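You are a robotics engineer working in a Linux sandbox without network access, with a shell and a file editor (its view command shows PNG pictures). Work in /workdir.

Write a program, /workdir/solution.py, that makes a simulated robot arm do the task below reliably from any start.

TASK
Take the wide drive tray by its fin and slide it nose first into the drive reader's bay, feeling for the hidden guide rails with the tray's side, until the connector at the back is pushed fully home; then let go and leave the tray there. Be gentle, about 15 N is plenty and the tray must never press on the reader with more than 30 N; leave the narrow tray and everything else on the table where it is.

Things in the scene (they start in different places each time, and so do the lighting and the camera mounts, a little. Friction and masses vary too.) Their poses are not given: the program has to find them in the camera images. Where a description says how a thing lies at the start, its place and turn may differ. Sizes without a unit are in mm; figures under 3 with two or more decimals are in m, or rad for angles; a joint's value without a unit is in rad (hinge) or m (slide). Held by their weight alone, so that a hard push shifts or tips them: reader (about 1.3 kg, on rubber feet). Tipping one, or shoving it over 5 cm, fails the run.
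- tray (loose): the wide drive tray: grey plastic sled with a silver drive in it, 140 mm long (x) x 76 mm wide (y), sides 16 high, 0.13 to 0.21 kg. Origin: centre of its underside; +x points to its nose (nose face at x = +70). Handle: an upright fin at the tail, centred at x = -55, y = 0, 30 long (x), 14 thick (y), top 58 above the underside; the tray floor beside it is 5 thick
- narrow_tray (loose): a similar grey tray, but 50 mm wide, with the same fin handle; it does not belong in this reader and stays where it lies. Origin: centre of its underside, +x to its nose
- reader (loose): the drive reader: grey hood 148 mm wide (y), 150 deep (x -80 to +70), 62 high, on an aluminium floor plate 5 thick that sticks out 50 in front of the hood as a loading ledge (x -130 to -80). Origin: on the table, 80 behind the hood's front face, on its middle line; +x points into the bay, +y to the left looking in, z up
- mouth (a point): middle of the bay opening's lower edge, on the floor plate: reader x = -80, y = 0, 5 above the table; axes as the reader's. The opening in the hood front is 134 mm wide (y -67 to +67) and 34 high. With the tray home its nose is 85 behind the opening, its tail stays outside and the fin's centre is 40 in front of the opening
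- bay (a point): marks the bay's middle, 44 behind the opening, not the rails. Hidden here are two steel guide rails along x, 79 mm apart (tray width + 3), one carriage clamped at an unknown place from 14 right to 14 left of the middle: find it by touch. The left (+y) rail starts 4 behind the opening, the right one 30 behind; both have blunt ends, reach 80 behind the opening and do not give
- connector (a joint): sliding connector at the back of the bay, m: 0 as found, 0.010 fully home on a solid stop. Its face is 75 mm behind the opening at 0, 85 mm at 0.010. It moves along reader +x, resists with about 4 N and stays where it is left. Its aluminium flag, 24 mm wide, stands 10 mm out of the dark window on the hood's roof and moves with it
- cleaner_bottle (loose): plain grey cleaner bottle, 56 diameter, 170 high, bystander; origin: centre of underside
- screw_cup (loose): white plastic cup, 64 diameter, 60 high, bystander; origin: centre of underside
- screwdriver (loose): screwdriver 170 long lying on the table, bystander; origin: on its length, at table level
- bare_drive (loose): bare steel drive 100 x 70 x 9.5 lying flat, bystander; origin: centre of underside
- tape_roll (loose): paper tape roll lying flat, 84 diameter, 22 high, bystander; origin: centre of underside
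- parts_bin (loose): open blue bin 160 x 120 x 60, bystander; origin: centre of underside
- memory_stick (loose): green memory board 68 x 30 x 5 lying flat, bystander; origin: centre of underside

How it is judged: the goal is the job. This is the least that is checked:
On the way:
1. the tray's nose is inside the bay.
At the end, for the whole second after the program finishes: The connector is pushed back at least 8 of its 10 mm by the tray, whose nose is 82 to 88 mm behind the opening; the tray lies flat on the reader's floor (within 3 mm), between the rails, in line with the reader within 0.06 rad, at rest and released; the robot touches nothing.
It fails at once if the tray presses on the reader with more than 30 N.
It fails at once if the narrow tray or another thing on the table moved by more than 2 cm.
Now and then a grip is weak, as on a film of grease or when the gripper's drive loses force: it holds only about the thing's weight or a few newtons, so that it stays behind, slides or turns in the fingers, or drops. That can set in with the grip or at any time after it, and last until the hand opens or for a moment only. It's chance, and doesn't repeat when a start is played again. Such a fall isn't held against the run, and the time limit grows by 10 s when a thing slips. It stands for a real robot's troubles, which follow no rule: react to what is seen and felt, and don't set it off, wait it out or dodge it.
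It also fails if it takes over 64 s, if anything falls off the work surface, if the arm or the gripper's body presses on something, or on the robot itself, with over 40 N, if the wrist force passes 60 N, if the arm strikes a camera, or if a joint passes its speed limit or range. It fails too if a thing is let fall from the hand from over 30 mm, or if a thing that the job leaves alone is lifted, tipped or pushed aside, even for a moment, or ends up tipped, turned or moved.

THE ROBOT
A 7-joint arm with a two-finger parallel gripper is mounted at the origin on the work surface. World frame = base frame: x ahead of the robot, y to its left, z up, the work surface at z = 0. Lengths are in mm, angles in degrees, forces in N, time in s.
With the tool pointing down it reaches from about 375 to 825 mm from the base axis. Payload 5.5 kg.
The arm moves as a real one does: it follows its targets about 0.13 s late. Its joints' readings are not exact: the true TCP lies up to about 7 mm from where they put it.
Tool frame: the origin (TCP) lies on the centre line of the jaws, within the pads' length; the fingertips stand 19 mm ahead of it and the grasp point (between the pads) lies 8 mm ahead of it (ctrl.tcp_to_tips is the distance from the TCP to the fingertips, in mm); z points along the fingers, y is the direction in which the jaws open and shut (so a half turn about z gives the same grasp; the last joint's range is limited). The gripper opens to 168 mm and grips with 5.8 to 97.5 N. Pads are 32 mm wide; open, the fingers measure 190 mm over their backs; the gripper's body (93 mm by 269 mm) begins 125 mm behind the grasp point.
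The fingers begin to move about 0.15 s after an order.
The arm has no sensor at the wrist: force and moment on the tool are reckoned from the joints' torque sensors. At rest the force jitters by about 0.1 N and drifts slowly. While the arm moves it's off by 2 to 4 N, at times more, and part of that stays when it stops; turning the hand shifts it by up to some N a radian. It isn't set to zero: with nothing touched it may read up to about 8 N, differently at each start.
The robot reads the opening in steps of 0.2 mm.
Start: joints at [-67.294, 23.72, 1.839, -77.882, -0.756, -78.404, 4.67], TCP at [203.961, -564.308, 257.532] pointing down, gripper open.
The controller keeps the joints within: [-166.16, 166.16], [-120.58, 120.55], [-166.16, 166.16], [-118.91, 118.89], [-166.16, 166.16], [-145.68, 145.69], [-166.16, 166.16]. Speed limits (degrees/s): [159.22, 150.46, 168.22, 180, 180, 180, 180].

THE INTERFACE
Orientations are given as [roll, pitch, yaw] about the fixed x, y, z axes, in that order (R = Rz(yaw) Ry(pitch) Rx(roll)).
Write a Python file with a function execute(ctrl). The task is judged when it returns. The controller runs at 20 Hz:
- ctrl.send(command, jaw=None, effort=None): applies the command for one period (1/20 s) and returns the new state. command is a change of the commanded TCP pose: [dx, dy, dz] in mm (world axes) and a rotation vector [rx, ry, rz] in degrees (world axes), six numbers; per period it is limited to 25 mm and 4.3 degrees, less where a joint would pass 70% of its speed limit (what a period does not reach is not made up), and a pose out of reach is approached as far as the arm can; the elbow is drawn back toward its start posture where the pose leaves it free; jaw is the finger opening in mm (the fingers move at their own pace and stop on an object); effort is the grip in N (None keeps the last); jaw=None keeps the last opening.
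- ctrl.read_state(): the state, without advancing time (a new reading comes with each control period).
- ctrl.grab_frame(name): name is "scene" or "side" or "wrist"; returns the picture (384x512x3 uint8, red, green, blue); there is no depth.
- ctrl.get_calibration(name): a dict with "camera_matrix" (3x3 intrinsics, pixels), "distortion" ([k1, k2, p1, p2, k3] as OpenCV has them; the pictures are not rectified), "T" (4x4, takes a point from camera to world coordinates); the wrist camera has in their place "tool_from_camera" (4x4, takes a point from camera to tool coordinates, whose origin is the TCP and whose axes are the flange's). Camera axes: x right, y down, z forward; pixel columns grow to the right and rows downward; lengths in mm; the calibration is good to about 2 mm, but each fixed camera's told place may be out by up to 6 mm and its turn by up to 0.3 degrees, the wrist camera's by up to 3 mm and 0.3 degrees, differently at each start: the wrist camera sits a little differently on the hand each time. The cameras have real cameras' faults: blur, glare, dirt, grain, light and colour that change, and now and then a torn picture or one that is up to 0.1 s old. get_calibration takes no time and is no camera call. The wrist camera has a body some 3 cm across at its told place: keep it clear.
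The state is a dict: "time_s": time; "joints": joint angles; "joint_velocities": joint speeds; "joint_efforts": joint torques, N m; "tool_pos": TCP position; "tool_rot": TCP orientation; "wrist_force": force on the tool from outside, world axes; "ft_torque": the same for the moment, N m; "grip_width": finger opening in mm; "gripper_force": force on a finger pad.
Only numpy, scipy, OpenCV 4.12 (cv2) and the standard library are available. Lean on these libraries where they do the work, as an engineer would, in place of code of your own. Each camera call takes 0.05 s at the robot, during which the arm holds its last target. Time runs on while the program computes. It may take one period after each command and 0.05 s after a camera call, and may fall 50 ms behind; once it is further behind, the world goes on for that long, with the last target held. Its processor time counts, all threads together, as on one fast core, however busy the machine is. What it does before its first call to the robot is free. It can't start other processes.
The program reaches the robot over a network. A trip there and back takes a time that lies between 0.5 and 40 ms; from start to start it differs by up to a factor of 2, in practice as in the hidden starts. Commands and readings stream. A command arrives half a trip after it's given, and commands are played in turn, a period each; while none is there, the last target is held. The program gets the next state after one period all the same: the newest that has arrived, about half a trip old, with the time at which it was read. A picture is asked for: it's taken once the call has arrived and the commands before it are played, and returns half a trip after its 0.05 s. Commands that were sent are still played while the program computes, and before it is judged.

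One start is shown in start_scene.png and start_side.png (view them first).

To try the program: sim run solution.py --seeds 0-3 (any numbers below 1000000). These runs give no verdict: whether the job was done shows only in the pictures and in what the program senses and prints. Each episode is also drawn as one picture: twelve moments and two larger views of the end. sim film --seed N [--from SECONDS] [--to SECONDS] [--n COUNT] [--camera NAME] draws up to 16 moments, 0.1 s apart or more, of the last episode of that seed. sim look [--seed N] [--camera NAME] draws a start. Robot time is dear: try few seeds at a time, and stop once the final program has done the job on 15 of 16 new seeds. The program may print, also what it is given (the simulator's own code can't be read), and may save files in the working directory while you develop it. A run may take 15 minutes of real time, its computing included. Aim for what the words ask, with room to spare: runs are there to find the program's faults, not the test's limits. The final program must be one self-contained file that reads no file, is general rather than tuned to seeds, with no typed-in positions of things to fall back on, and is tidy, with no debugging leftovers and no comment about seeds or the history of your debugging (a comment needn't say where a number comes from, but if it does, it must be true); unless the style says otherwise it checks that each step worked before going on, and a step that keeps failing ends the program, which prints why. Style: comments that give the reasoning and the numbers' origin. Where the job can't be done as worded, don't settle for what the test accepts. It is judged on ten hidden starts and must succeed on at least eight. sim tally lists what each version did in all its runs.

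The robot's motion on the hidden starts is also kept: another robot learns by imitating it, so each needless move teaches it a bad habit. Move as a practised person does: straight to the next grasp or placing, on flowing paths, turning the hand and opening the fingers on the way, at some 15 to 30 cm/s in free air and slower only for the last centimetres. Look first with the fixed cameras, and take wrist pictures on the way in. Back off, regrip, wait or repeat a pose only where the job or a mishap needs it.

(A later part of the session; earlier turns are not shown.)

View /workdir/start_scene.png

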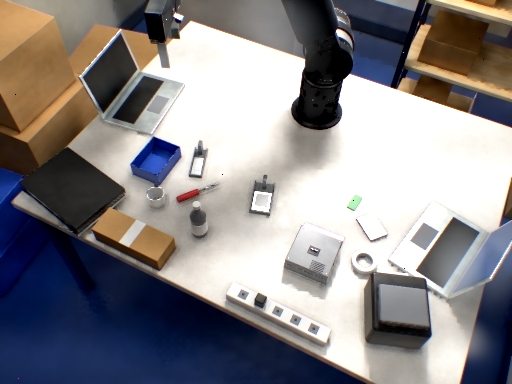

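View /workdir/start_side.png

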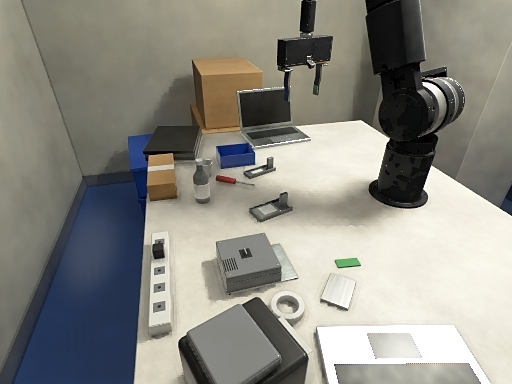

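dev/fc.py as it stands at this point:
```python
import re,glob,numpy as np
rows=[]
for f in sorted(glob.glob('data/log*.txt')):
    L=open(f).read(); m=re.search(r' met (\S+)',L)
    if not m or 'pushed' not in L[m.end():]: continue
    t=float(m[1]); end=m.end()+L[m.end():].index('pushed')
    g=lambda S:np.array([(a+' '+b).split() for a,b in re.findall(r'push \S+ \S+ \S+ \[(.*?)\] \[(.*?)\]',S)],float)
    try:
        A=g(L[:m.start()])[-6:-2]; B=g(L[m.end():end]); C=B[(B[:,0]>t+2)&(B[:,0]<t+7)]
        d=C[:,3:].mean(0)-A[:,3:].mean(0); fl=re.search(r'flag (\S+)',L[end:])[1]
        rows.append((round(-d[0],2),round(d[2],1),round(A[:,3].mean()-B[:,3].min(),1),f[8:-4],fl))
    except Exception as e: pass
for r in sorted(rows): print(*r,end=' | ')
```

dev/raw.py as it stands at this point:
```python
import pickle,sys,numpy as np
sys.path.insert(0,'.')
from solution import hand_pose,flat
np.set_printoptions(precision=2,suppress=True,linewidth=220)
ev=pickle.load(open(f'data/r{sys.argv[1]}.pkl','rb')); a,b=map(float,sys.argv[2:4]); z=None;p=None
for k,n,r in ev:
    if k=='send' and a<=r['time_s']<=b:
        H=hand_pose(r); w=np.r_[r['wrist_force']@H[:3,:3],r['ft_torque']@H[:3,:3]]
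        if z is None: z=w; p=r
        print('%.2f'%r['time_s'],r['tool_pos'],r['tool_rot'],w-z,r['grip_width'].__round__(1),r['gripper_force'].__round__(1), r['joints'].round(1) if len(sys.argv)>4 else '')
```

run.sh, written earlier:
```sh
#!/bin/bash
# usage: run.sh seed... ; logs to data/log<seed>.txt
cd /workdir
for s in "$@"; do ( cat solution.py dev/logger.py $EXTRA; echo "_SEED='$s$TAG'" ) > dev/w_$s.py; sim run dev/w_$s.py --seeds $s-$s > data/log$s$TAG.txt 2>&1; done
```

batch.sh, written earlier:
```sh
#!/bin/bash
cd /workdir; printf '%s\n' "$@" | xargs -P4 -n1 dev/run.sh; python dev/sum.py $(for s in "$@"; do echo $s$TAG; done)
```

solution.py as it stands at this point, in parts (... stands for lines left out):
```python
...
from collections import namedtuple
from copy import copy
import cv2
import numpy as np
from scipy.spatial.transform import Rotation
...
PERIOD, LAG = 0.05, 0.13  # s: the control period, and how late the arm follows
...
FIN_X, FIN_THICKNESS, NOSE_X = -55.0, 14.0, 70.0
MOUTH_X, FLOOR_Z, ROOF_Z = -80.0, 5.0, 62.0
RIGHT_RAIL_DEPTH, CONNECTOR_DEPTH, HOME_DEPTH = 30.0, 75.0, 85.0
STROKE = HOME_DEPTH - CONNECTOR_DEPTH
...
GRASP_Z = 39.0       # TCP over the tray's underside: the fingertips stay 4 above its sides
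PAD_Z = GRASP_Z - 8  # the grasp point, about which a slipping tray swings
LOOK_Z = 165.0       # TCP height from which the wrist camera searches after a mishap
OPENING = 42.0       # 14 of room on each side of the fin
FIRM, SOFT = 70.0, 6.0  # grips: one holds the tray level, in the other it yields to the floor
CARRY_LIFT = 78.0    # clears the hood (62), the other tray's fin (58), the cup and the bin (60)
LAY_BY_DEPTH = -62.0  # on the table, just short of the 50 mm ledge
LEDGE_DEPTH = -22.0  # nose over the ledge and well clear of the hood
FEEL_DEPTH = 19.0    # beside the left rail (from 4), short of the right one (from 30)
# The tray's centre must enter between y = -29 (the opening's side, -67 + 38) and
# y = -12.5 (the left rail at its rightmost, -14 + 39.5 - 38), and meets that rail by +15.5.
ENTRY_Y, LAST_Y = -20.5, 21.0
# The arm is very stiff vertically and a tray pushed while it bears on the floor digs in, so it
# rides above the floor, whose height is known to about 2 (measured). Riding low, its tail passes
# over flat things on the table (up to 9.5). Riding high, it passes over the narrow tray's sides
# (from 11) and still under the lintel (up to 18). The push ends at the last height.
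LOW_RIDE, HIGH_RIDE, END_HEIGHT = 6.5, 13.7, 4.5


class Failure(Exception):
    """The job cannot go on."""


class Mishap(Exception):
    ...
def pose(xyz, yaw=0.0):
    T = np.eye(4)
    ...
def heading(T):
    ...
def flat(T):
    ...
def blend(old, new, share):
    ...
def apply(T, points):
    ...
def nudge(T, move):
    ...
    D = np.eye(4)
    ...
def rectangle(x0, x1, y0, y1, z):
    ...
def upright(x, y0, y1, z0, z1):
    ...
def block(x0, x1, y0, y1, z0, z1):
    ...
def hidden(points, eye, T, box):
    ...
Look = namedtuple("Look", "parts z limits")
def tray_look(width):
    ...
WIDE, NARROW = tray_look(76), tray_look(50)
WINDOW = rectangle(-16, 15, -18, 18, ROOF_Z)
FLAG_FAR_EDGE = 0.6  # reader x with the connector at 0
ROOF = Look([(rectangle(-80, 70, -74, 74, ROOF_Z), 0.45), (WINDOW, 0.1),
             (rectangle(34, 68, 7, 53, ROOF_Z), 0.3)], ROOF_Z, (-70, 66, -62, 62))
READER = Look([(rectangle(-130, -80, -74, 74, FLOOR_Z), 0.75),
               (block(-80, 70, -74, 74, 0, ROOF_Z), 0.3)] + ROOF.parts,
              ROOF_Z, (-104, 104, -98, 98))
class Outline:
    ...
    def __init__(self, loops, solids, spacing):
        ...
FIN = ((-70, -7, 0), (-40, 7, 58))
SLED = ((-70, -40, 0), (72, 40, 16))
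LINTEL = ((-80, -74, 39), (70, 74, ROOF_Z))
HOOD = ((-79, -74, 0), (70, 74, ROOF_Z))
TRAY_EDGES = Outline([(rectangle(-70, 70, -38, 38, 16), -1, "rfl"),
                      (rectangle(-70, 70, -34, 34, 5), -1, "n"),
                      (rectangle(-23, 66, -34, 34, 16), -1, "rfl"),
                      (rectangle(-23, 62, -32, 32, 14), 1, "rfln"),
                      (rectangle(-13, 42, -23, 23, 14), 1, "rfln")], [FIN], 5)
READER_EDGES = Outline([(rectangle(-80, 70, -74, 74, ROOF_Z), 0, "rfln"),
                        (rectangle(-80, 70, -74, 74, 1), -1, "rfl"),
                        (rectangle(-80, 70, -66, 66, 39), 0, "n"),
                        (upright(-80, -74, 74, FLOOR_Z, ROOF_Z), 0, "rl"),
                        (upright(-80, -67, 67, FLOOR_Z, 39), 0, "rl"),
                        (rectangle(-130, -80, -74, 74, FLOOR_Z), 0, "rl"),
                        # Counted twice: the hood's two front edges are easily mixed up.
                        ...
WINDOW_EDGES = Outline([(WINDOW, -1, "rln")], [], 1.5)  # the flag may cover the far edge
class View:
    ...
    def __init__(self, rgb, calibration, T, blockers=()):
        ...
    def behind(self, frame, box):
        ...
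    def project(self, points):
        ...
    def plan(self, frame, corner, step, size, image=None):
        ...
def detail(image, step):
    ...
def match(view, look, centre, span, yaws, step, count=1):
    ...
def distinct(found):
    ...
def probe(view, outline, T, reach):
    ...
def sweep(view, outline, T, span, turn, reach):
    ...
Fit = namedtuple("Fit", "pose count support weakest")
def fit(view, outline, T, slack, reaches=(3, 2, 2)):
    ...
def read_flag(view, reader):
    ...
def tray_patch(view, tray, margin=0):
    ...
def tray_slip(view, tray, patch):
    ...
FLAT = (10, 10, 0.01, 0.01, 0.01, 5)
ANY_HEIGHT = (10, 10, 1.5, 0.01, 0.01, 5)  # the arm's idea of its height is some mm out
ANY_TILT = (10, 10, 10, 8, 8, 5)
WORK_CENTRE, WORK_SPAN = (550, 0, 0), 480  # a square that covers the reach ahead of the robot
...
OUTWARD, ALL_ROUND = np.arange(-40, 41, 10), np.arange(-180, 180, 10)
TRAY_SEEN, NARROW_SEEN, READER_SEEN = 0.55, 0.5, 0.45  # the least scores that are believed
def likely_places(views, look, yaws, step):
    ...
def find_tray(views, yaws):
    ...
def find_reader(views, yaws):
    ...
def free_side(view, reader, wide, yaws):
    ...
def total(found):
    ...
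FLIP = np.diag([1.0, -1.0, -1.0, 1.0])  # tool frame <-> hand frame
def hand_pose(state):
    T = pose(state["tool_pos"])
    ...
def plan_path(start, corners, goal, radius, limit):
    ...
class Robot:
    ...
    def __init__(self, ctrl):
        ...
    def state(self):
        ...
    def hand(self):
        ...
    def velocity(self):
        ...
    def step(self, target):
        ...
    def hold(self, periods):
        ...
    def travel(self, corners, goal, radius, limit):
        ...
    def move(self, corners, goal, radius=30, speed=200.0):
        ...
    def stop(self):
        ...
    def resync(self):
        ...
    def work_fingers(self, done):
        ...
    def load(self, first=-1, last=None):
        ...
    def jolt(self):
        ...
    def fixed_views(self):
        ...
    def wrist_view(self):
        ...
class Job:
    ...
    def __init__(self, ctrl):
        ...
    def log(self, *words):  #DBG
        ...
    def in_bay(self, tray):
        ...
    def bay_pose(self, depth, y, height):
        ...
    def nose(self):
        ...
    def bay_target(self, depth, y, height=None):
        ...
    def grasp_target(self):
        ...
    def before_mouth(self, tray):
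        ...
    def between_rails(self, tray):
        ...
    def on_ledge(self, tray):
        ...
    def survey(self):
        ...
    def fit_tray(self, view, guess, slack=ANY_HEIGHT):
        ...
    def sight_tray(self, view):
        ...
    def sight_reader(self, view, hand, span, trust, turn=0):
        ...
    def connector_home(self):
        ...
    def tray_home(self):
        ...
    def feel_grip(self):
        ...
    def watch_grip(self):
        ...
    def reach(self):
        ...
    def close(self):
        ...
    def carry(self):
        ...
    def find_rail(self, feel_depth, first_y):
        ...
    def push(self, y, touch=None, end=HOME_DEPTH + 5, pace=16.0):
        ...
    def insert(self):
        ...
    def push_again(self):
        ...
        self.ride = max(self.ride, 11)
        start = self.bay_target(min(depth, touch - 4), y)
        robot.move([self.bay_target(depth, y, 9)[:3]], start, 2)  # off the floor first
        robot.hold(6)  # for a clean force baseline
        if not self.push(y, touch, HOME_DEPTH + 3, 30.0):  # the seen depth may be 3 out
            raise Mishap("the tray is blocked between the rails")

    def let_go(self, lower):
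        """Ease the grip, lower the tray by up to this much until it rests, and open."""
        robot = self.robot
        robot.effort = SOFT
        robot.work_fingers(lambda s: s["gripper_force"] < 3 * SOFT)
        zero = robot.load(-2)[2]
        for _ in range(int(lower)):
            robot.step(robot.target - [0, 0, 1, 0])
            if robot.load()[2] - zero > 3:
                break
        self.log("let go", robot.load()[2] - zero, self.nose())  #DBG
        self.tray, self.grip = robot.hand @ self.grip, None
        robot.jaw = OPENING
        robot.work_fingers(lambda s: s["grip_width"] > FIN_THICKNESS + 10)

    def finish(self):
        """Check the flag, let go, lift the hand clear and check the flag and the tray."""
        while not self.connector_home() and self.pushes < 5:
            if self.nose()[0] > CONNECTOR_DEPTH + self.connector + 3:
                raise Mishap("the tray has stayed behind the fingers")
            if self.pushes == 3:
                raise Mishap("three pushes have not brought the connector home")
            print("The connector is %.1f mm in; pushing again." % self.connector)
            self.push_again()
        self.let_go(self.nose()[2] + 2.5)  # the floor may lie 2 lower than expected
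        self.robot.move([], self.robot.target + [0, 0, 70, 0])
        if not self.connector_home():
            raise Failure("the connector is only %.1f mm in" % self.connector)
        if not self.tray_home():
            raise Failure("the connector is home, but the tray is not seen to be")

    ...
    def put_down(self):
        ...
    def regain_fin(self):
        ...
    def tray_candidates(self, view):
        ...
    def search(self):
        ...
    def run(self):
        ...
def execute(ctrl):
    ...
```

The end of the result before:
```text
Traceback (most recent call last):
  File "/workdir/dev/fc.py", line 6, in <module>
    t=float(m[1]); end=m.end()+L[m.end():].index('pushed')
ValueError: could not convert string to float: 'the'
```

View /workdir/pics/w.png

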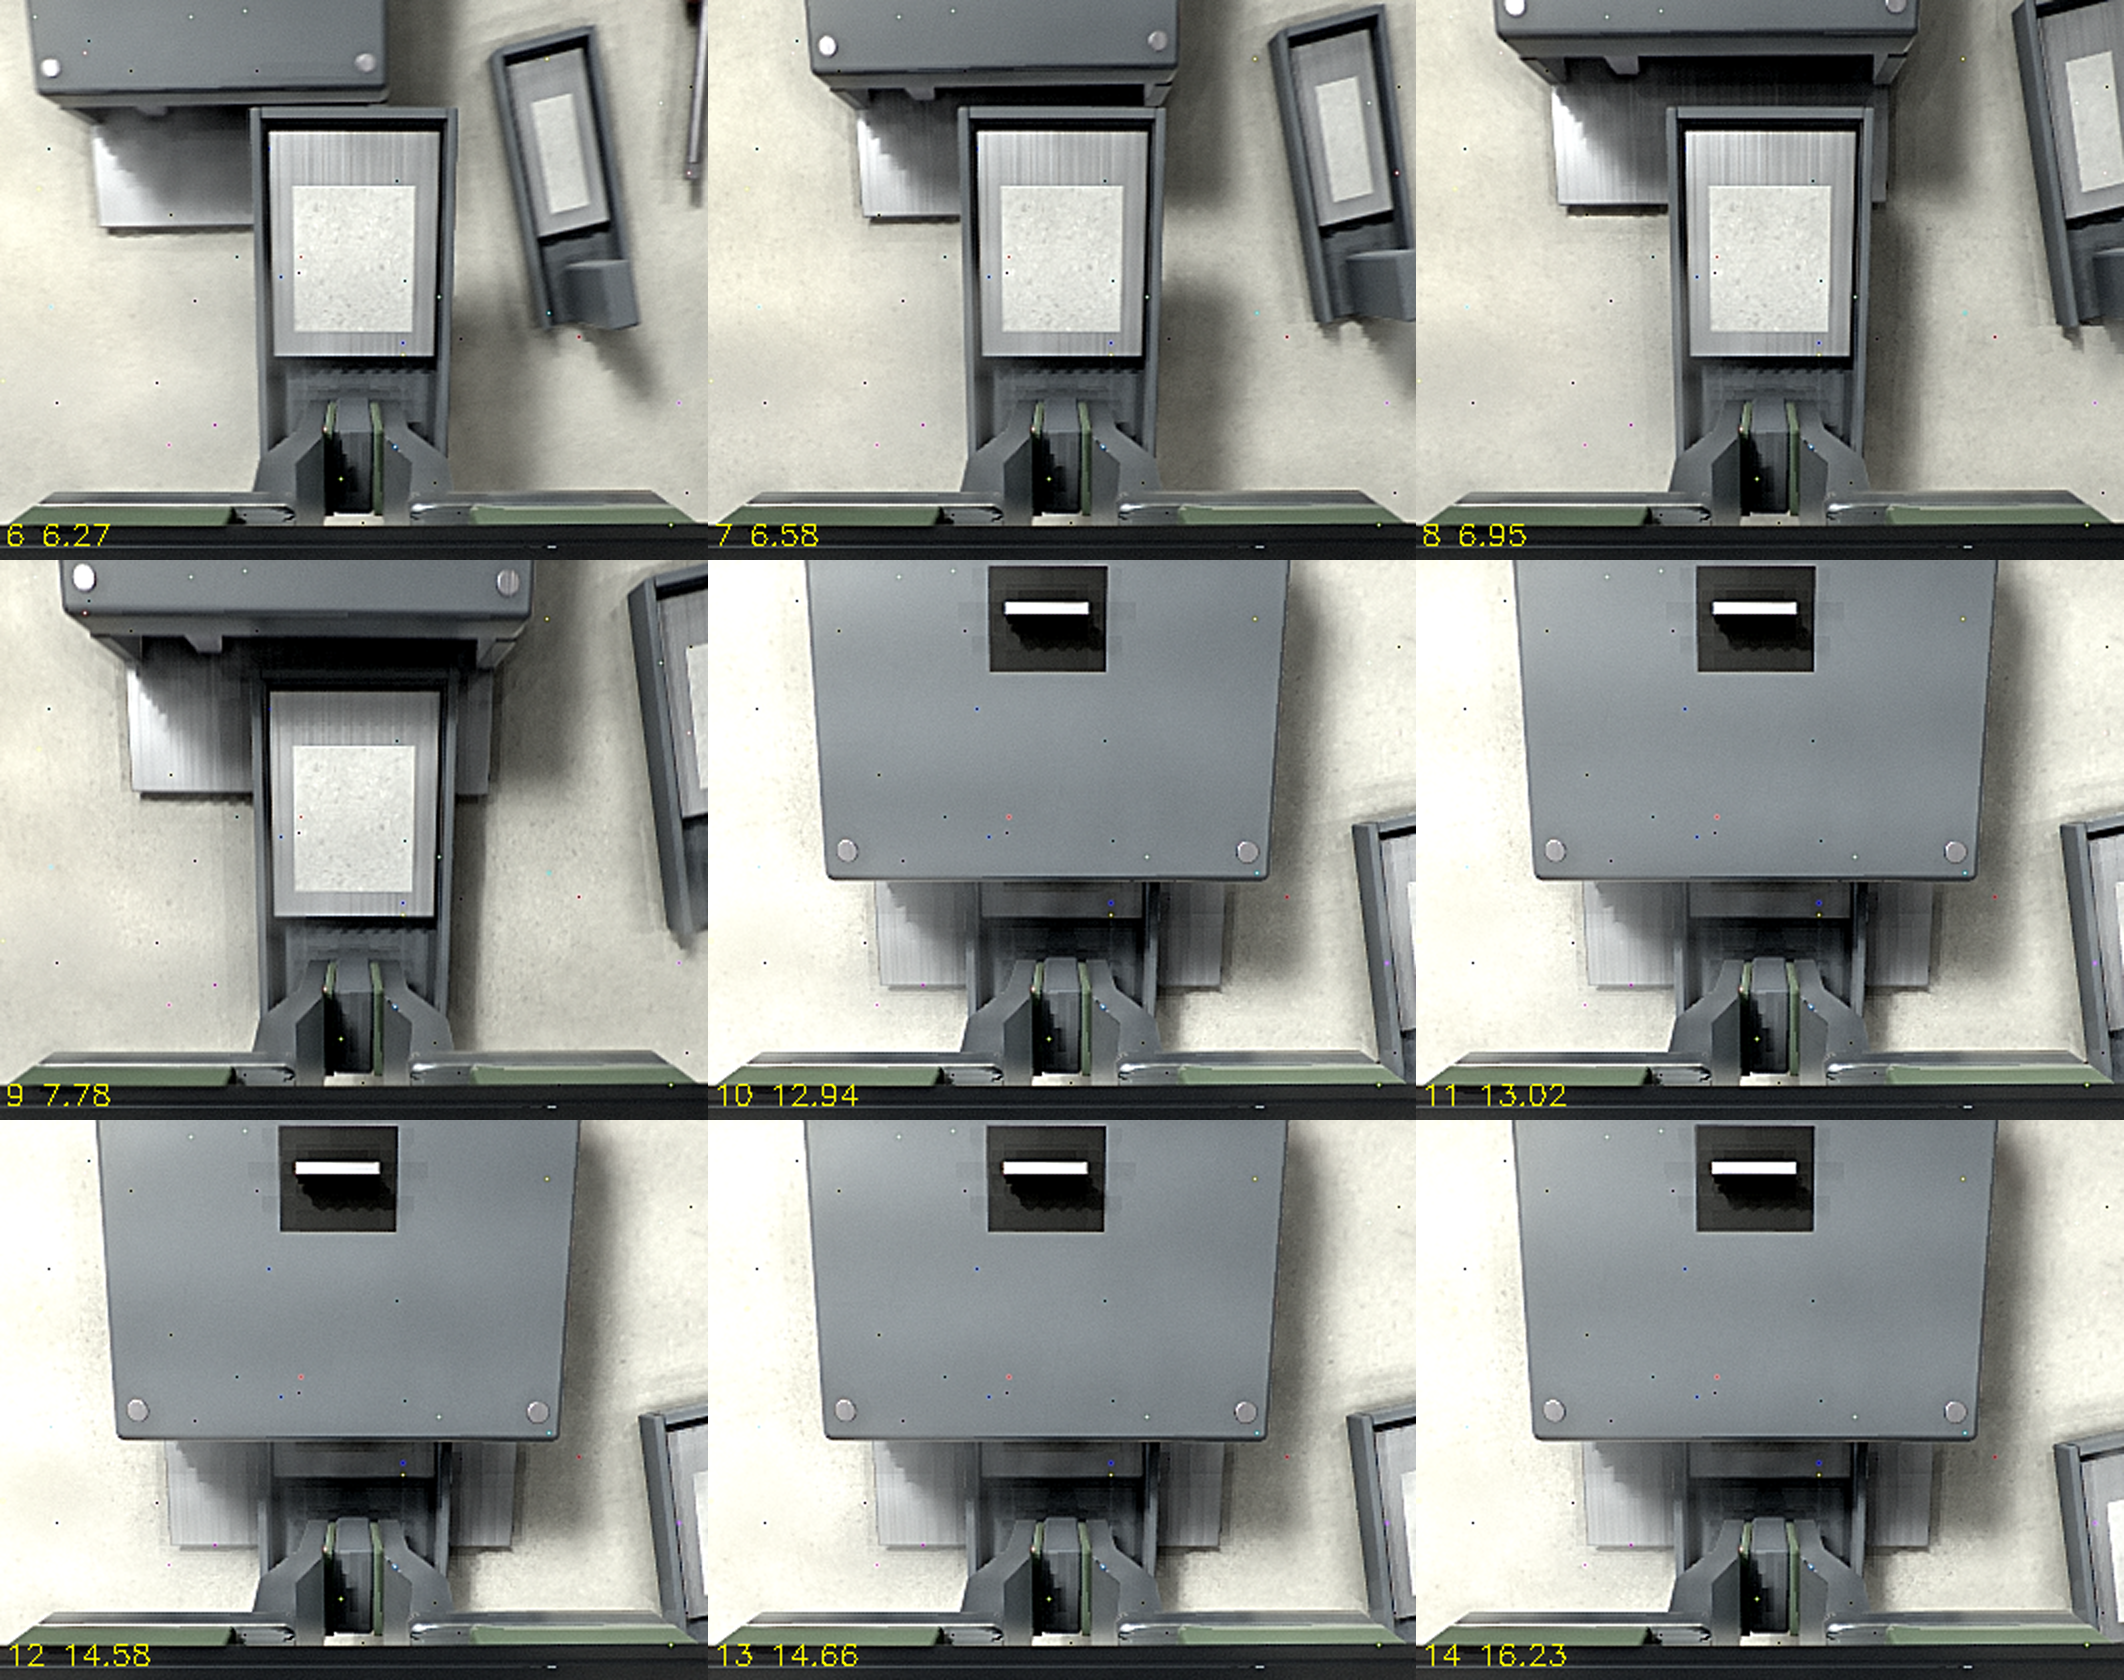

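```bash
cd /workdir && sed -i "s/r' met (\\\\S+)'/r' met ([0-9.]+)'/" dev/fc.py && python dev/fc.py; echo; sed -n 1,60p dev/explore.py | head -5; grep -nE 'pushed|flag| reader \[' data/log707.txt | cut -c1-110 | sed -n '4,40p' | awk '/reader/{print $2,$9,$10}' | uniq | tail -12
```

```text
3.04 1.3 3.9 11f 6.4 | 3.2 2.6 4.9 227 10.4 | 3.28 -0.2 3.7 13f 6.4 | 3.33 1.8 4.8 105 10.4 | 3.35 2.7 4.0 301 10.15 | 3.46 2.3 4.7 306h 10.15 | 3.53 1.6 5.3 12 10.15 | 3.58 1.9 3.8 10b 9.65 | 3.62 2.8 4.2 8c 9.4 | 3.63 0.4 4.0 302h 9.9 | 3.65 1.5 4.0 110 10.4 | 3.65 1.5 5.2 306 9.9 | 3.69 1.5 4.6 4a 9.9 | 3.74 1.7 4.8 7b 10.4 | 3.83 1.6 4.9 7c 10.4 | 3.84 2.0 6.0 14 10.15 | 3.86 0.3 4.1 9 9.9 | 3.86 0.8 5.0 106 9.9 | 3.86 2.5 5.7 100 9.9 | 3.87 1.0 4.8 108 10.15 | 3.87 1.5 5.2 109 10.4 | 3.89 1.0 4.7 11 9.9 | 3.89 1.1 4.2 15 9.9 | 3.89 2.2 5.7 14a 10.15 | 3.9 0.8 4.0 102 10.15 | 3.91 1.8 4.5 103 9.9 | 3.91 2.0 5.1 700 10.4 | 3.92 0.9 5.4 1e 9.9 | 3.93 0.6 5.5 230 10.15 | 3.94 1.1 5.0 107 9.65 | 3.95 1.7 6.2 506 10.15 | 3.96 0.5 5.5 111 10.15 | 3.97 1.3 4.3 600 9.9 | 3.98 1.1 6.5 2g 9.9 | 3.98 1.6 6.0 104 9.9 | 3.99 1.2 6.2 3a 10.4 | 4.0 2.2 6.2 6a 9.65 | 4.01 1.2 5.9 13g 9.9 | 4.02 1.1 5.7 10e 9.65 | 4.03 0.9 4.5 1 10.75 | 4.03 1.2 4.8 8g 10.15 | 4.04 0.7 4.2 480 9.65 | 4.04 1.3 4.7 200 9.65 | 4.06 1.2 5.3 10 9.65 | 4.11 1.3 5.9 203 9.9 | 4.12 1.7 6.8 13 9.9 | 4.17 1.7 4.2 9h 9.9 | 4.18 1.2 5.0 479 9.9 | 4.19 1.2 5.2 201 10.15 | 4.25 -0.1 4.5 9n 9.15 | 4.29 1.0 4.5 101 9.9 | 4.3 -1.7 4.9 5 10.75 | 4.34 0.3 5.1 7 9.75 | 4.37 1.6 4.7 503 9.65 | 4.49 -0.7 5.0 4 10.75 | 4.5 2.2 6.6 6 9.4 | 4.61 -0.2 5.0 8 11.25 | 4.64 -0.3 5.9 0 9.75 | 4.73 1.6 5.2 707 0.15 | 5.38 -2.0 6.7 2 10.25 | 
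import numpy as np, cv2, pickle
from scipy.spatial.transform import Rotation as Ro
def execute(ctrl):
    s=ctrl.read_state(); log=[]; pics=[]
    P=[s['tool_pos'].copy()]; R=[Ro.from_euler('xyz',s['tool_rot'],degrees=True)]
16.30 37.66 2.42
16.37 37.65 2.42
18.41 38.33 2.42
18.48 38.39 2.42
22.58 34.95 2.42
22.65 34.96 2.42
24.69 35.68 2.42
24.76 35.67 2.42
28.70 29.53 2.42
28.77 [708.85 29.51
30.23 29.61 2.41
30.31 29.58 2.41
```

```bash
cd /workdir && python - <<'E'
s=open('solution.py').read()
def rep(a,b,n=1):
    global s
    assert s.count(a)==n,(a,s.count(a))
    s=s.replace(a,b)
def between(a,b,new):
    global s
    s=s[:s.index(a)]+new+s[s.index(b):]
rep('''    def let_go(self''','''    def tap(self):
        """Nudge the connector quickly, for when the reader slides more easily than it does.

        The reader's inertia then holds it: 1 N of excess takes 0.17 s to bring 1.3 kg to
        130 mm/s. The tray brakes all through the stroke, so it meets the solid stop slowly.
        """
        robot = self.robot
        _, y, _ = self.nose()
        touch = CONNECTOR_DEPTH + self.connector
        robot.move([], self.bay_target(touch - 20, y, TAP_HEIGHT))
        for _ in robot.travel([self.bay_target(touch - 3, y, TAP_HEIGHT)[:3]],
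                              self.bay_target(HOME_DEPTH + 3, y, END_HEIGHT), 10, lambda left: 150):
            self.feel_grip()
            self.log(" tap", self.nose(), robot.jolt())  #DBG
        for _ in range(5): robot.hold(1); self.log(" tap", self.nose(), robot.jolt())  #DBG
        self.pushes += 1

    def let_go(self''')
rep('''            if self.pushes == 3:
                raise Mishap("three pushes have not brought the connector home")
            print("The connector is %.1f mm in; pushing again." % self.connector)
            self.push_again()
''','''            print("The connector is %.1f mm in; pushing again." % self.connector)
            self.tap()
''')
rep("LOW_RIDE, HIGH_RIDE, END_HEIGHT = 6.5, 13.7, 4.5","LOW_RIDE, HIGH_RIDE, END_HEIGHT = 6.5, 13.7, 4.5\nTAP_HEIGHT = 11.0")
open('solution.py','w').write(s)
E
dev/batch.sh 707; awk '/pushed/{f=1} f' data/log707.txt | cut -c1-130
```

```text
== seed 707: ran (21.02 s, 0.19 s of it while the program computed) {'wrist_N': 5.87, 'joint_speed': 0.25}
     9.93 rail -3.31 [ 0.27 -2.87  0.62];     12.07 met 74.5;     12.97 pushed 84.45 [-4.44 -0.24  2.3 ] 4.81;     13.05 flag 0.15;     13.12 flag 0.15;     The connector is 0.2 mm in; pushing again.
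     14.29 flag 1.15;     14.36 flag 1.15;     The connector is 1.1 mm in; pushing again.
     15.53 flag 1.9;     15.60 flag 1.65;     The connector is 1.6 mm in; pushing again.
     16.82 flag 2.9;     16.89 flag 2.9;     The connector is 2.9 mm in; pushing again.
     18.06 flag 3.65;     18.13 flag 3.65;     19.50 flag 3.65;     19.57 flag 3.65;     Stopped: the connector is only 3.6 mm in.

     FINAL nose [86.43 -3.05  5.   -0.51] 0.63 reader moved [ 6.11  1.32 -0.    1.44]
    12.97 pushed 84.45 [-4.44 -0.24  2.3 ] 4.81
    13.05 reader [660.33  45.19   2.41  -9.78] [670.24  42.56   2.41  -9.71] 0.68 [-0.    0.02  0.  ]
    13.05 flag 0.15
    13.12 reader [670.24  42.56   2.41  -9.71] [670.23  42.58   2.41  -9.68] 0.68 [0.01 0.01 0.  ]
    13.12 flag 0.15
    The connector is 0.2 mm in; pushing again.
    13.57  tap [57.32 -5.12 10.73] [-0.92  0.34 -0.16]
    13.62  tap [56.39 -4.75 12.11] [-0.83  0.15  0.27]
    13.67  tap [56.4  -4.36 12.78] [0.66 0.17 1.94]
    13.72  tap [56.78 -4.2  12.8 ] [-0.34 -0.31  0.2 ]
    13.77  tap [59.86 -3.66 13.13] [-0.23 -0.43 -0.34]
    13.82  tap [65.21 -3.63 13.53] [-0.11 -0.85  0.13]
    13.87  tap [71.75 -3.7  13.15] [ 0.05 -0.29 -0.64]
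    13.92  tap [77.25 -3.86 11.33] [-3.79 -0.26  1.21]
    13.97  tap [81.91 -4.03  8.45] [-3.26  0.03  1.23]
    14.02  tap [85.11 -4.49  5.59] [-2.47  0.35  1.01]
    14.07  tap [86.32 -5.12  3.53] [-2.44  0.67  0.24]
    14.12  tap [86.44 -5.63  2.61] [-1.66  0.9  -0.65]
    14.17  tap [86.45 -5.8   2.6 ] [-0.76  0.9  -0.64]
    14.22  tap [86.47 -5.85  2.6 ] [-0.81  0.98 -0.87]
    14.29 reader [670.23  42.58   2.41  -9.68] [681.12  40.38   2.41  -9.72] 0.7 [ 0.05 -1.16  0.77]
    14.29 flag 1.15
    14.36 reader [681.12  40.38   2.41  -9.72] [681.11  40.38   2.41  -9.73] 0.71 [ 0.21 -0.15  3.02]
    14.36 flag 1.15
    The connector is 1.1 mm in; pushing again.
    14.81  tap [59.76 -4.86 11.82] [ 1.03 -0.15  2.78]
    14.86  tap [58.04 -5.03 12.76] [-0.27 -0.41  2.19]
    14.91  tap [57.73 -5.   13.26] [ 0.5  -0.21  2.68]
    14.96  tap [58.11 -4.88 13.27] [-0.18 -0.37  1.01]
    15.01  tap [61.09 -4.43 13.51] [-0.36 -0.19 -0.01]
    15.06  tap [66.35 -4.55 13.79] [-0.11 -0.47  0.57]
    15.11  tap [72.75 -4.6  13.27] [ 0.46 -0.52  1.28]
    15.16  tap [78.36 -4.62 11.35] [-5.52 -0.06  3.36]
    15.21  tap [82.56 -5.02  8.38] [-2.94 -0.61  1.94]
    15.26  tap [85.39 -5.53  5.45] [-2.39 -0.18  0.46]
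    15.31  tap [86.33 -6.17  3.38] [-1.95  0.14 -0.63]
    15.36  tap [86.41 -6.53  2.53] [-1.38  2.35 -0.4 ]
    15.41  tap [86.46 -6.5   2.55] [-0.35  1.72 -0.73]
    15.46  tap [86.51 -6.51  2.58] [ 0.6   1.74 -0.9 ]
    15.53 reader [681.11  40.38   2.41  -9.73] [691.31  38.23   2.41  -9.79] 0.7 [ 1.37 -1.31  1.15]
    15.53 flag 1.9
    15.60 reader [691.31  38.23   2.41  -9.79] [691.39  38.2    2.41  -9.76] 0.69 [ 1.02 -0.6   3.26]
    15.60 flag 1.65
    The connector is 1.6 mm in; pushing again.
    16.10  tap [58.57 -5.82 12.76] [-0.71  0.59  0.18]
    16.15  tap [57.87 -5.76 13.24] [-0.66  0.15  0.33]
    16.20  tap [57.8  -5.74 13.26] [-0.33 -0.25 -0.35]
    16.25  tap [58.39 -5.53 13.23] [-0.5  -0.41 -0.1 ]
    16.30  tap [61.64 -5.15 13.41] [ 0.04 -0.54 -0.02]
    16.35  tap [66.75 -5.38 13.58] [ 0.07 -0.85  0.62]
    16.40  tap [73.05 -5.33 12.94] [ 0.71 -0.87  1.18]
    16.45  tap [78.73 -5.39 11.02] [-5.97 -0.19  3.13]
    16.50  tap [82.76 -5.75  8.07] [-2.95 -0.26  1.3 ]
    16.55  tap [85.43 -6.23  5.2 ] [-2.49 -0.15  0.52]
    16.60  tap [86.35 -6.69  3.22] [-1.4   2.03  0.05]
    16.65  tap [86.56 -6.83  2.49] [-0.6   2.64 -0.32]
    16.70  tap [86.63 -6.86  2.55] [ 0.41  2.63 -0.9 ]
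    16.75  tap [86.69 -6.89  2.58] [ 1.41  2.04 -1.46]
    16.82 reader [691.39  38.2    2.41  -9.76] [700.76  35.96   2.41  -9.72] 0.68 [ 0.82 -1.5   1.06]
    16.82 flag 2.9
    16.89 reader [700.76  35.96   2.41  -9.72] [700.78  35.91   2.41  -9.7 ] 0.7 [ 0.49 -0.56  3.32]
    16.89 flag 2.9
    The connector is 2.9 mm in; pushing again.
    17.34  tap [61.48 -5.99 11.88] [0.57 1.8  1.07]
    17.39  tap [59.81 -5.97 12.85] [-0.81  1.15  0.52]
    17.44  tap [59.51 -5.92 13.34] [-0.14  0.24  1.07]
    17.49  tap [59.9  -5.83 13.34] [-0.84 -1.02 -0.43]
    17.54  tap [62.88 -5.33 13.59] [-0.31 -1.64  0.22]
    17.59  tap [67.93 -5.55 13.85] [-0.21 -2.13  1.02]
    17.64  tap [74.18 -5.57 13.24] [ 0.53 -1.67  1.45]
    17.69  tap [79.69 -5.69 11.25] [-4.78 -1.03  4.13]
    17.74  tap [83.52 -6.03  8.18] [-2.96 -0.65  1.51]
    17.79  tap [85.83 -6.45  5.2 ] [-2.43 -0.29  1.08]
    17.84  tap [86.47 -6.77  3.18] [-1.32  1.95  0.18]
    17.89  tap [86.59 -6.85  2.49] [-0.51  2.51  0.12]
    17.94  tap [86.63 -6.87  2.54] [ 0.35  2.54 -0.62]
    17.99  tap [86.7  -6.92  2.58] [ 1.32  1.94 -1.21]
    18.06 reader [700.78  35.91   2.41  -9.7 ] [709.1   33.8    2.41  -9.71] 0.72 [ 0.83 -1.65  1.13]
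    18.06 flag 3.65
    18.13 reader [709.1   33.8    2.41  -9.71] [709.12  33.75   2.41  -9.72] 0.71 [ 0.47 -0.54  3.26]
    18.13 flag 3.65
    18.43 let go 0.8 [78.52 -6.09  4.2 ]
    19.50 reader [709.12  33.75   2.41  -9.72] [711.35  34.12   2.41  -9.59] 0.65 [-2.99 -0.25 47.52]
    19.50 flag 3.65
    19.57 reader [711.35  34.12   2.41  -9.59] [711.3   34.15   2.41  -9.67] 0.64 [-1.97 -0.34 26.96]
    19.57 flag 3.65
    Stopped: the connector is only 3.6 mm in.
seed 707 drawn, picture: /workdir/pics/film_156_707.png
1 run
```

```bash
cd /workdir && python dev/raw.py 707 11.8 13.0 | cut -c1-130; python dev/raw.py 707 13.6 14.3 | cut -c1-130; echo; grep -E 'met|pushed' data/log506.txt;  python dev/raw.py 506 13.7 14.75 | cut -c1-130
```

```text
11.82 [525.28  62.56  52.67] [-179.99   -0.     -9.63] [0. 0. 0. 0. 0. 0.] 13.8 69.9 
11.88 [526.1   62.43  52.7 ] [-179.99   -0.01   -9.63] [ 0.03 -0.32 -0.19  0.04  0.02 -0.01] 13.8 69.9 
11.93 [526.91  62.29  52.71] [-179.99   -0.01   -9.63] [-0.08 -0.02 -0.19  0.02  0.01 -0.02] 13.8 69.9 
11.97 [527.72  62.15  52.71] [-179.99   -0.01   -9.63] [-0.25 -0.06  0.1   0.01  0.   -0.04] 13.8 69.9 
12.03 [528.52  62.    52.69] [-179.99   -0.01   -9.63] [-0.34 -0.07  0.2  -0.01 -0.01 -0.04] 13.8 69.9 
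12.07 [528.77  61.85  52.6 ] [179.99   0.06  -9.64] [-4.61  0.43  1.28  0.16  1.1  -0.07] 13.8 69.9 
12.12 [528.95  61.74  52.43] [179.98   0.13  -9.64] [-6.58  0.56  1.38  0.15  1.51 -0.14] 13.8 69.9 
12.18 [529.51  61.65  52.29] [179.98   0.15  -9.65] [-6.1   0.21  1.48  0.03  1.38 -0.2 ] 13.8 69.9 
12.22 [530.28  61.54  52.2 ] [179.99   0.15  -9.66] [-6.09  0.29  1.35  0.    1.35 -0.21] 13.8 69.9 
12.28 [531.12  61.35  52.1 ] [179.98   0.14  -9.66] [-6.14  0.75  1.55  0.01  1.33 -0.18] 13.8 69.9 
12.32 [531.95  61.17  51.98] [179.98   0.14  -9.65] [-6.6   0.64  1.47 -0.03  1.34 -0.18] 13.8 69.9 
12.38 [532.71  61.01  51.83] [179.97   0.14  -9.64] [-6.95  0.48  1.38 -0.01  1.39 -0.14] 13.8 69.9 
12.43 [533.46  60.86  51.66] [179.97   0.15  -9.64] [-6.91  0.7   1.62 -0.01  1.41 -0.11] 13.8 69.9 
12.47 [534.22  60.72  51.48] [179.97   0.15  -9.64] [-7.    0.52  1.97 -0.06  1.38 -0.1 ] 13.8 69.9 
12.53 [535.    60.59  51.32] [179.97   0.15  -9.63] [-6.91  0.37  1.87 -0.03  1.39 -0.1 ] 13.8 69.9 
12.57 [535.79  60.46  51.16] [179.97   0.15  -9.63] [-6.57  0.48  1.9  -0.04  1.4  -0.06] 13.8 69.9 
12.62 [536.58  60.33  51.  ] [179.97   0.15  -9.63] [-6.65  0.48  1.79 -0.03  1.41 -0.04] 13.8 69.9 
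12.68 [537.36  60.19  50.83] [179.97   0.15  -9.63] [-6.7   0.54  1.92 -0.04  1.36 -0.09] 13.8 69.9 
12.72 [538.03  60.08  50.68] [179.97   0.14  -9.64] [-6.84  0.43  1.92 -0.04  1.3  -0.12] 13.8 69.9 
12.78 [538.42  60.01  50.54] [179.97   0.14  -9.64] [-6.74  0.44  2.02 -0.02  1.29 -0.12] 13.8 69.9 
12.82 [538.53  59.97  50.45] [179.97   0.15  -9.64] [-6.98  0.5   1.99  0.02  1.34 -0.11] 13.8 69.9 
12.88 [538.54  59.97  50.44] [179.97   0.16  -9.64] [-6.78  0.51  2.04  0.01  1.3  -0.1 ] 13.8 69.9 
12.93 [538.54  59.97  50.44] [179.97   0.16  -9.64] [-6.67  0.43  1.99 -0.02  1.27 -0.1 ] 13.8 69.9 
12.97 [538.54  59.97  50.44] [179.97   0.16  -9.64] [-6.72  0.41  2.   -0.04  1.28 -0.11] 13.8 69.9 
13.62 [520.78  62.04  57.71] [179.94  -0.01  -9.37] [0. 0. 0. 0. 0. 0.] 13.8 69.9 
13.67 [520.85  62.42  58.38] [179.97  -0.07  -9.37] [ 1.76  0.91  1.43  0.15 -0.31 -0.05] 13.8 69.9 
13.72 [521.26  62.52  58.39] [179.98  -0.08  -9.38] [-1.16  0.19 -0.42 -0.02  0.05 -0.05] 13.8 69.9 
13.77 [524.41  62.64  58.73] [-179.97   -0.24   -9.42] [-2.58  0.41 -0.81  0.06  0.06 -0.16] 13.8 69.9 
13.82 [529.71  61.92  59.13] [-179.93   -0.38   -9.49] [-2.84  0.54  0.27 -0.04 -0.05 -0.23] 13.8 69.9 
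13.87 [536.17  60.91  58.75] [-179.9    -0.43   -9.57] [-0.93 -0.18 -0.39  0.08 -0.08 -0.17] 13.8 69.9 
13.92 [541.59  60.01  56.93] [-179.88   -0.29   -9.65] [-4.7   0.01  1.27  0.01  1.05 -0.13] 13.8 69.9 
13.97 [546.18  59.14  54.05] [-179.89   -0.16   -9.69] [-3.57  0.72  1.33 -0.    0.88 -0.08] 13.8 69.9 
14.02 [549.25  58.16  51.19] [-179.93   -0.04   -9.69] [-2.31  0.92  0.64  0.03  0.71 -0.03] 13.8 69.9 
14.07 [550.34  57.34  49.13] [-179.99    0.12   -9.69] [-3.27  1.05  0.26  0.08  0.95  0.04] 13.8 69.9 
14.12 [550.37  56.81  48.2 ] [179.97   0.22  -9.69] [-3.4   1.11 -0.1   0.13  0.93  0.08] 13.8 69.9 
14.17 [550.35  56.6   48.19] [179.95   0.24  -9.67] [-3.04  1.69  0.01  0.22  0.86  0.07] 13.8 69.9 
14.22 [550.35  56.51  48.2 ] [179.94   0.23  -9.66] [-3.92  2.07 -0.05  0.31  1.13  0.08] 13.8 69.9 

    The tray has met the right rail's end; feeling for the left rail again.
    13.92 met 74.34
    14.72 pushed 84.96 [-6.38 -1.82  2.9 ] 4.73
13.72 [461.63 137.79  54.74] [-179.99   -0.     -3.33] [0. 0. 0. 0. 0. 0.] 13.8 70.0 
13.77 [462.45 137.76  54.76] [-179.99   -0.01   -3.34] [ 0.1  -0.29  0.02 -0.03 -0.01  0.03] 13.8 70.0 
13.82 [463.27 137.72  54.76] [-179.99   -0.01   -3.35] [ 0.44 -0.49 -0.06 -0.03 -0.03  0.1 ] 13.8 70.0 
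13.87 [464.08 137.67  54.76] [-179.99   -0.01   -3.35] [ 0.22 -0.52 -0.07 -0.01 -0.02  0.07] 13.8 70.0 
13.92 [464.78 137.61  54.73] [-179.99    0.01   -3.36] [-3.03  0.78  1.41  0.18  0.93  0.01] 13.8 70.0 
13.97 [464.9  137.57  54.61] [180.     0.09  -3.39] [-4.36  0.68  1.57  0.06  1.1  -0.05] 13.8 70.0 
14.02 [465.46 137.49  54.48] [179.99   0.11  -3.39] [-4.49  0.37  1.62  0.03  1.14 -0.09] 13.8 70.0 
14.07 [466.34 137.41  54.4 ] [179.99   0.1   -3.39] [-4.29  0.32  1.61  0.01  1.13 -0.08] 13.8 70.0 
14.12 [467.31 137.34  54.32] [179.99   0.08  -3.39] [-4.36  0.52  1.65  0.04  1.14 -0.13] 13.8 70.0 
14.17 [468.28 137.27  54.22] [179.99   0.06  -3.4 ] [-4.27  0.31  1.83 -0.04  1.11 -0.11] 13.8 70.0 
14.22 [469.22 137.19  54.09] [179.99   0.05  -3.4 ] [-4.2   0.09  1.91 -0.11  1.11 -0.14] 13.8 70.0 
14.27 [470.12 137.12  53.95] [179.99   0.04  -3.4 ] [-4.46 -0.05  1.62 -0.11  1.13 -0.18] 13.8 70.0 
14.32 [471.   137.06  53.79] [179.99   0.03  -3.4 ] [-4.45 -0.07  1.2  -0.02  1.15 -0.22] 13.8 70.0 
14.37 [471.86 137.    53.63] [179.99   0.03  -3.41] [-4.66 -0.23  1.03 -0.02  1.15 -0.26] 13.8 70.0 
14.42 [472.72 136.95  53.48] [179.99   0.02  -3.41] [-4.81 -0.28  1.02 -0.03  1.18 -0.31] 13.8 70.0 
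14.47 [473.58 136.89  53.33] [179.99   0.01  -3.41] [-5.09 -0.37  0.91 -0.02  1.2  -0.36] 13.8 70.0 
14.52 [474.44 136.84  53.17] [179.99   0.    -3.41] [-5.11 -0.58  1.05 -0.09  1.21 -0.38] 13.8 70.0 
14.57 [475.06 136.8   53.  ] [179.99   0.02  -3.41] [-7.42 -0.01  1.03  0.13  1.76 -0.43] 13.8 70.0 
14.62 [475.22 136.75  52.77] [179.99   0.06  -3.42] [-7.32  0.3   1.67  0.15  1.78 -0.37] 13.8 70.0 
14.67 [475.37 136.7   52.52] [179.98   0.09  -3.42] [-6.99  0.2   1.72  0.12  1.75 -0.34] 13.8 70.0 
14.72 [475.5  136.68  52.29] [179.96   0.11  -3.41] [-7.21  0.21  1.63  0.08  1.77 -0.34] 13.8 70.0
```

```bash
cd /workdir && cat > dev/exp1.py <<'E'

_p = Job.push
Job.push = lambda self, y, *a: _p(self, y, 75.0, 77.0)
def _fin(self):
    r = self.robot
    def look(name):
        r.hold(4); b = self.reader; self.connector_home(); print('  ==', name, 'reader moved', flat(np.linalg.inv(b) @ self.reader).round(1), 'connector', self.connector, self.nose())
    def line(d0, d1, h0, h1, n, y, show=2):
        z = r.load(-3); w = np.mean([s['wrist_force'] for s in r.states[-3:]], 0)
        for i in range(1, n + 1):
            r.step(self.bay_target(d0 + (d1 - d0) * i / n, y, h0 + (h1 - h0) * i / n))
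            if i % show == 0: print('     ', self.nose().round(1), (r.load() - z).round(1), ((r.state['wrist_force'] - w) @ r.hand[:3, :3]).round(1))
    look('first'); y = self.nose()[1]
    r.move([], self.bay_target(72, y, 12)); r.hold(8); line(72, 79, 12, 3, 70, y, 5); look('slow')
    r.move([], self.bay_target(69, y, 5)); r.effort = 8; r.hold(8); line(69, 83, 5, -9, 28, y, 1); r.stop(); look('floor')
    raise Failure('done')
Job.finish = _fin
E
TAG=x EXTRA=dev/exp1.py dev/run.sh 707; head -2 data/log707x.txt; awk '/pushed/{f=1} f' data/log707x.txt | grep -v ' reader \[' | cut -c1-130
```

```text
seed 707: ran (21.07 s, 0.17 s of it while the program computed)
  peaks (forces smoothed over 0.04 s; joint_speed as a share of its limit): {'wrist_N': 16.4, 'joint_speed': 0.25}
    12.40 pushed 75.82 [-4.45 -0.43  2.02] 5.59
    12.68 flag -0.1
    12.74 flag -0.1
      == first reader moved [ 1.7 -1.  -0.  -0.3] connector 0.0 [74.15546973 -4.38410538  5.59450376]
          [72.5 -4.5 12.6] [ 0.1 -0.   0.5] [ 0.3 -0.1  0.5]
          [72.5 -4.5 12.6] [0.  0.  0.3] [ 0.2 -0.1  0.3]
          [72.  -4.7 11.6] [ 0.1 -0.   0.6] [ 0.5 -0.1  0.6]
          [71.4 -5.   9.8] [ 0.1 -0.1  0.7] [0.2 0.  0.7]
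          [73.6 -4.8  9.6] [ 0.1 -0.  -0.2] [-0.2  0.1 -0.2]
          [74.1 -5.8  9. ] [-3.1  0.5  1.2] [-3.8  1.   1.2]
          [74.6 -6.1  8.3] [-4.7  0.6  2.1] [-5.1  1.3  2.1]
          [75.2 -6.3  7.7] [-4.7  1.1  2.4] [-5.6  2.4  2.4]
          [75.4 -6.3  7. ] [-4.8  0.5  2.6] [-5.6  1.6  2.6]
          [76.  -6.3  6.4] [-4.7  0.1  2.7] [-5.7  1.6  2.8]
          [76.5 -6.3  5.7] [-4.7  0.1  2.9] [-5.7  1.6  2.9]
          [77.  -6.3  5.1] [-4.8  0.1  2.7] [-5.5  1.2  2.7]
          [77.5 -6.3  4.5] [-4.8  0.   2.6] [-5.4  1.1  2.6]
          [78.  -6.3  3.8] [-4.8  0.   2.6] [-5.7  1.3  2.6]
    17.17 flag -0.1
    17.23 flag -0.1
      == slow reader moved [ 4.  -0.3 -0.  -0. ] connector 0.0 [74.21360573 -5.95075169  3.38178815]
          [69.8 -3.8  5.3] [ 0.  -0.   0.2] [ 0.1 -0.   0.2]
          [69.6 -3.7  5.3] [-0.  -0.   0.1] [-0.1  0.1  0.1]
          [69.6 -3.6  5.3] [ 0.  -0.1  0.2] [ 0.  -0.1  0.2]
          [69.6 -3.6  5.3] [ 0.1 -0.1  0.1] [ 0.1 -0.   0.1]
          [69.6 -3.6  5.3] [-0.  -0.1  0.3] [-0.1  0.   0.3]
          [69.9 -3.6  5.2] [ 0.1 -0.4  0.5] [ 0.1 -0.3  0.5]
          [69.9 -3.6  4.7] [ 0.1 -0.3  0.5] [ 0.3 -0.1  0.5]
          [69.9 -3.6  3.9] [-0.1 -0.2  0.6] [-0.3 -0.2  0.6]
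          [70.3 -3.5  3.1] [ 0.1 -1.   1.1] [-0.2 -0.9  1.1]
          [70.9 -3.4  2.4] [ 0.1 -1.5  1.3] [-0.6 -1.1  1.3]
          [71.7 -3.5  1.7] [ 0.3 -0.9  1.1] [-0.4 -0.2  1.1]
          [72.6 -3.8  1. ] [ 0.3 -0.3  1. ] [-0.4  0.5  1. ]
          [73.4 -4.2  0.5] [ 0.4 -0.4  1.3] [-0.4  0.1  1.3]
          [74.1 -4.7 -0. ] [-0.7  0.3  6. ] [-1.7  0.7  6. ]
          [74.6 -5.2 -0.4] [-6.8  3.2 16. ] [-8.3  5.2 16. ]
          [75.  -5.4 -0.7] [-6.9  3.7 16.2] [-8.5  5.8 16.2]
          [75.5 -5.6 -1.1] [-6.8  3.5 16.3] [-8.4  5.3 16.3]
          [75.9 -5.8 -1.4] [-6.1  3.1 16.6] [-7.7  4.7 16.6]
          [76.4 -6.  -1.9] [-6.7  3.2 16.4] [-8.6  5.  16.4]
          [76.9 -6.2 -2.3] [-6.5  3.3 16.2] [-8.5  4.9 16.2]
          [77.5 -6.4 -2.8] [-6.4  3.3 16.1] [-8.2  4.9 16.1]
          [78.  -6.6 -3.3] [-6.2  3.  16.3] [-8.2  4.8 16.3]
          [78.6 -6.6 -3.8] [-5.9  2.5 16.7] [-7.8  4.1 16.7]
          [79.1 -6.6 -4.3] [-5.7  2.  16.8] [-7.6  3.5 16.8]
          [79.6 -6.6 -4.8] [-5.7  2.1 16.7] [-7.7  3.7 16.7]
          [80.1 -6.7 -5.3] [-5.6  1.9 16.9] [-7.8  3.6 16.9]
          [80.6 -6.7 -5.8] [-5.5  1.7 16.9] [-7.8  3.4 16.9]
          [81.1 -6.7 -6.3] [-5.4  1.7 17.2] [-7.6  3.3 17.2]
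    19.56 flag 0.15
    19.62 flag -0.1
      == floor reader moved [ 0.1 -0.2 -0.  -0.1] connector 0.0 [81.80212449 -6.88714766 -7.12365305]
    Stopped: done.
seed 707 drawn, picture: /workdir/pics/film_157_707.png
1 run
```

```bash
cd /workdir && python - <<'E'
s=open('dev/exp1.py').read()
s=s[:s.index("    r.move([], self.bay_target(72, y, 12))")]+'''    r.move([], self.bay_target(71, y, 4)); r.effort = 9; r.hold(8); line(71, 72, 4, -1, 10, y, 2); line(72, 88, -1, -5, 28, y, 1); r.stop(); look('floor')
    raise Failure('done')
Job.finish = _fin
'''
open('dev/exp1.py','w').write(s)
E
TAG=x EXTRA=dev/exp1.py dev/run.sh 707; head -2 data/log707x.txt; awk '/pushed/{f=1} f' data/log707x.txt | grep -v ' reader \[' | cut -c1-130
```

```text
seed 707: ran (17.05 s, 0.18 s of it while the program computed)
  peaks (forces smoothed over 0.04 s; joint_speed as a share of its limit): {'wrist_N': 18.08, 'joint_speed': 0.25}
    12.42 pushed 75.85 [-4.44 -0.4   1.84] 5.59
    12.69 flag -0.1
    12.76 flag -0.1
      == first reader moved [ 1.7 -1.  -0.  -0.3] connector 0.0 [74.15402358 -4.33263812  5.6000791 ]
          [71.4 -4.7  4.4] [ 0.1 -0.1  0.1] [-0.3 -0.1  0.1]
          [71.6 -4.5  4.3] [ 0.  -0.1  0.1] [-0.4 -0.3  0.1]
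          [72.1 -4.2  4.2] [ 0.1 -0.3  0.5] [-0.7 -0.3  0.5]
          [72.6 -3.9  4. ] [ 0.2 -0.3  0.6] [-0.8 -0.2  0.6]
          [72.7 -3.9  2.8] [ 0.3 -0.4  0.8] [-1.  -0.1  0.8]
          [72.6 -4.   1.9] [-0.1  0.1 -0.6] [ 0.2 -0.1 -0.6]
          [72.4 -4.1  1. ] [-0.   0.2 -0.6] [ 0.5  0.1 -0.5]
          [72.1 -4.2  0.1] [-0.1  0.2 -0.4] [ 0.6  0.1 -0.4]
          [71.9 -4.3 -0.5] [ 0.9  0.7 18.8] [ 1.4  0.8 18.9]
          [71.8 -4.3 -1. ] [ 0.2  2.4 18.6] [ 1.   3.3 18.6]
          [72.  -4.3 -1.2] [-2.4  0.5 18.2] [-1.8  0.2 18.2]
          [72.3 -4.2 -1.4] [-3.4 -0.6 18.7] [-3.3 -1.4 18.7]
          [72.7 -4.1 -1.6] [-3.6 -0.1 18.5] [-3.8 -0.6 18.6]
          [73.3 -4.  -1.7] [-3.8  0.3 18.4] [-4.1 -0.1 18.4]
          [74.  -4.  -1.9] [-3.9  0.5 18.2] [-4.3  0.  18.2]
          [74.6 -4.1 -2. ] [-8.4  2.1 15.5] [-9.2  2.7 15.5]
          [75.  -4.2 -2.3] [-8.2  3.6 15.6] [-9.2  4.9 15.6]
          [75.5 -4.3 -2.6] [-9.3  3.5 14.4] [-10.7   5.   14.4]
          [76.  -4.4 -2.8] [-9.5  3.  14.2] [-10.7   4.   14.2]
          [76.6 -4.6 -3. ] [-9.9  2.7 13.7] [-10.8   3.5  13.8]
          [77.1 -4.8 -3.2] [-9.8  3.3 13.6] [-10.7   4.4  13.7]
          [77.6 -5.  -3.3] [-9.9  3.  13.8] [-10.8   3.7  13.8]
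          [78.2 -5.3 -3.4] [-9.9  2.8 13.7] [-10.9   3.6  13.7]
          [78.7 -5.5 -3.6] [-9.9  2.7 14.1] [-10.9   3.7  14.2]
          [79.2 -5.6 -3.7] [-9.9  2.  14.2] [-11.    2.7  14.2]
          [79.7 -5.6 -3.9] [-9.9  1.7 14.1] [-11.2   2.2  14.1]
          [80.2 -5.6 -4.1] [-10.1   1.5  14.1] [-11.5   1.8  14.1]
          [80.6 -5.7 -4.3] [-10.1   1.3  14.2] [-11.3   1.4  14.2]
          [81.1 -5.7 -4.4] [-10.2   1.3  14.1] [-10.9   1.4  14.1]
          [81.7 -5.7 -4.6] [-10.2   1.2  14.1] [-10.7   1.1  14.1]
          [82.2 -5.8 -4.7] [-10.2   1.1  14.2] [-10.6   1.1  14.3]
          [82.7 -5.8 -4.9] [-10.3   0.9  14. ] [-10.7   1.1  14.1]
          [83.3 -5.8 -5. ] [-10.2   0.7  14.3] [-11.1   1.   14.3]
    15.53 flag -0.1
    15.60 flag -0.1
      == floor reader moved [ 3.8 -0.7 -0.   0.3] connector 0.0 [80.07629303 -5.27698314 -5.73520607]
    Stopped: done.
seed 707 drawn, picture: /workdir/pics/film_158_707.png
1 run
```

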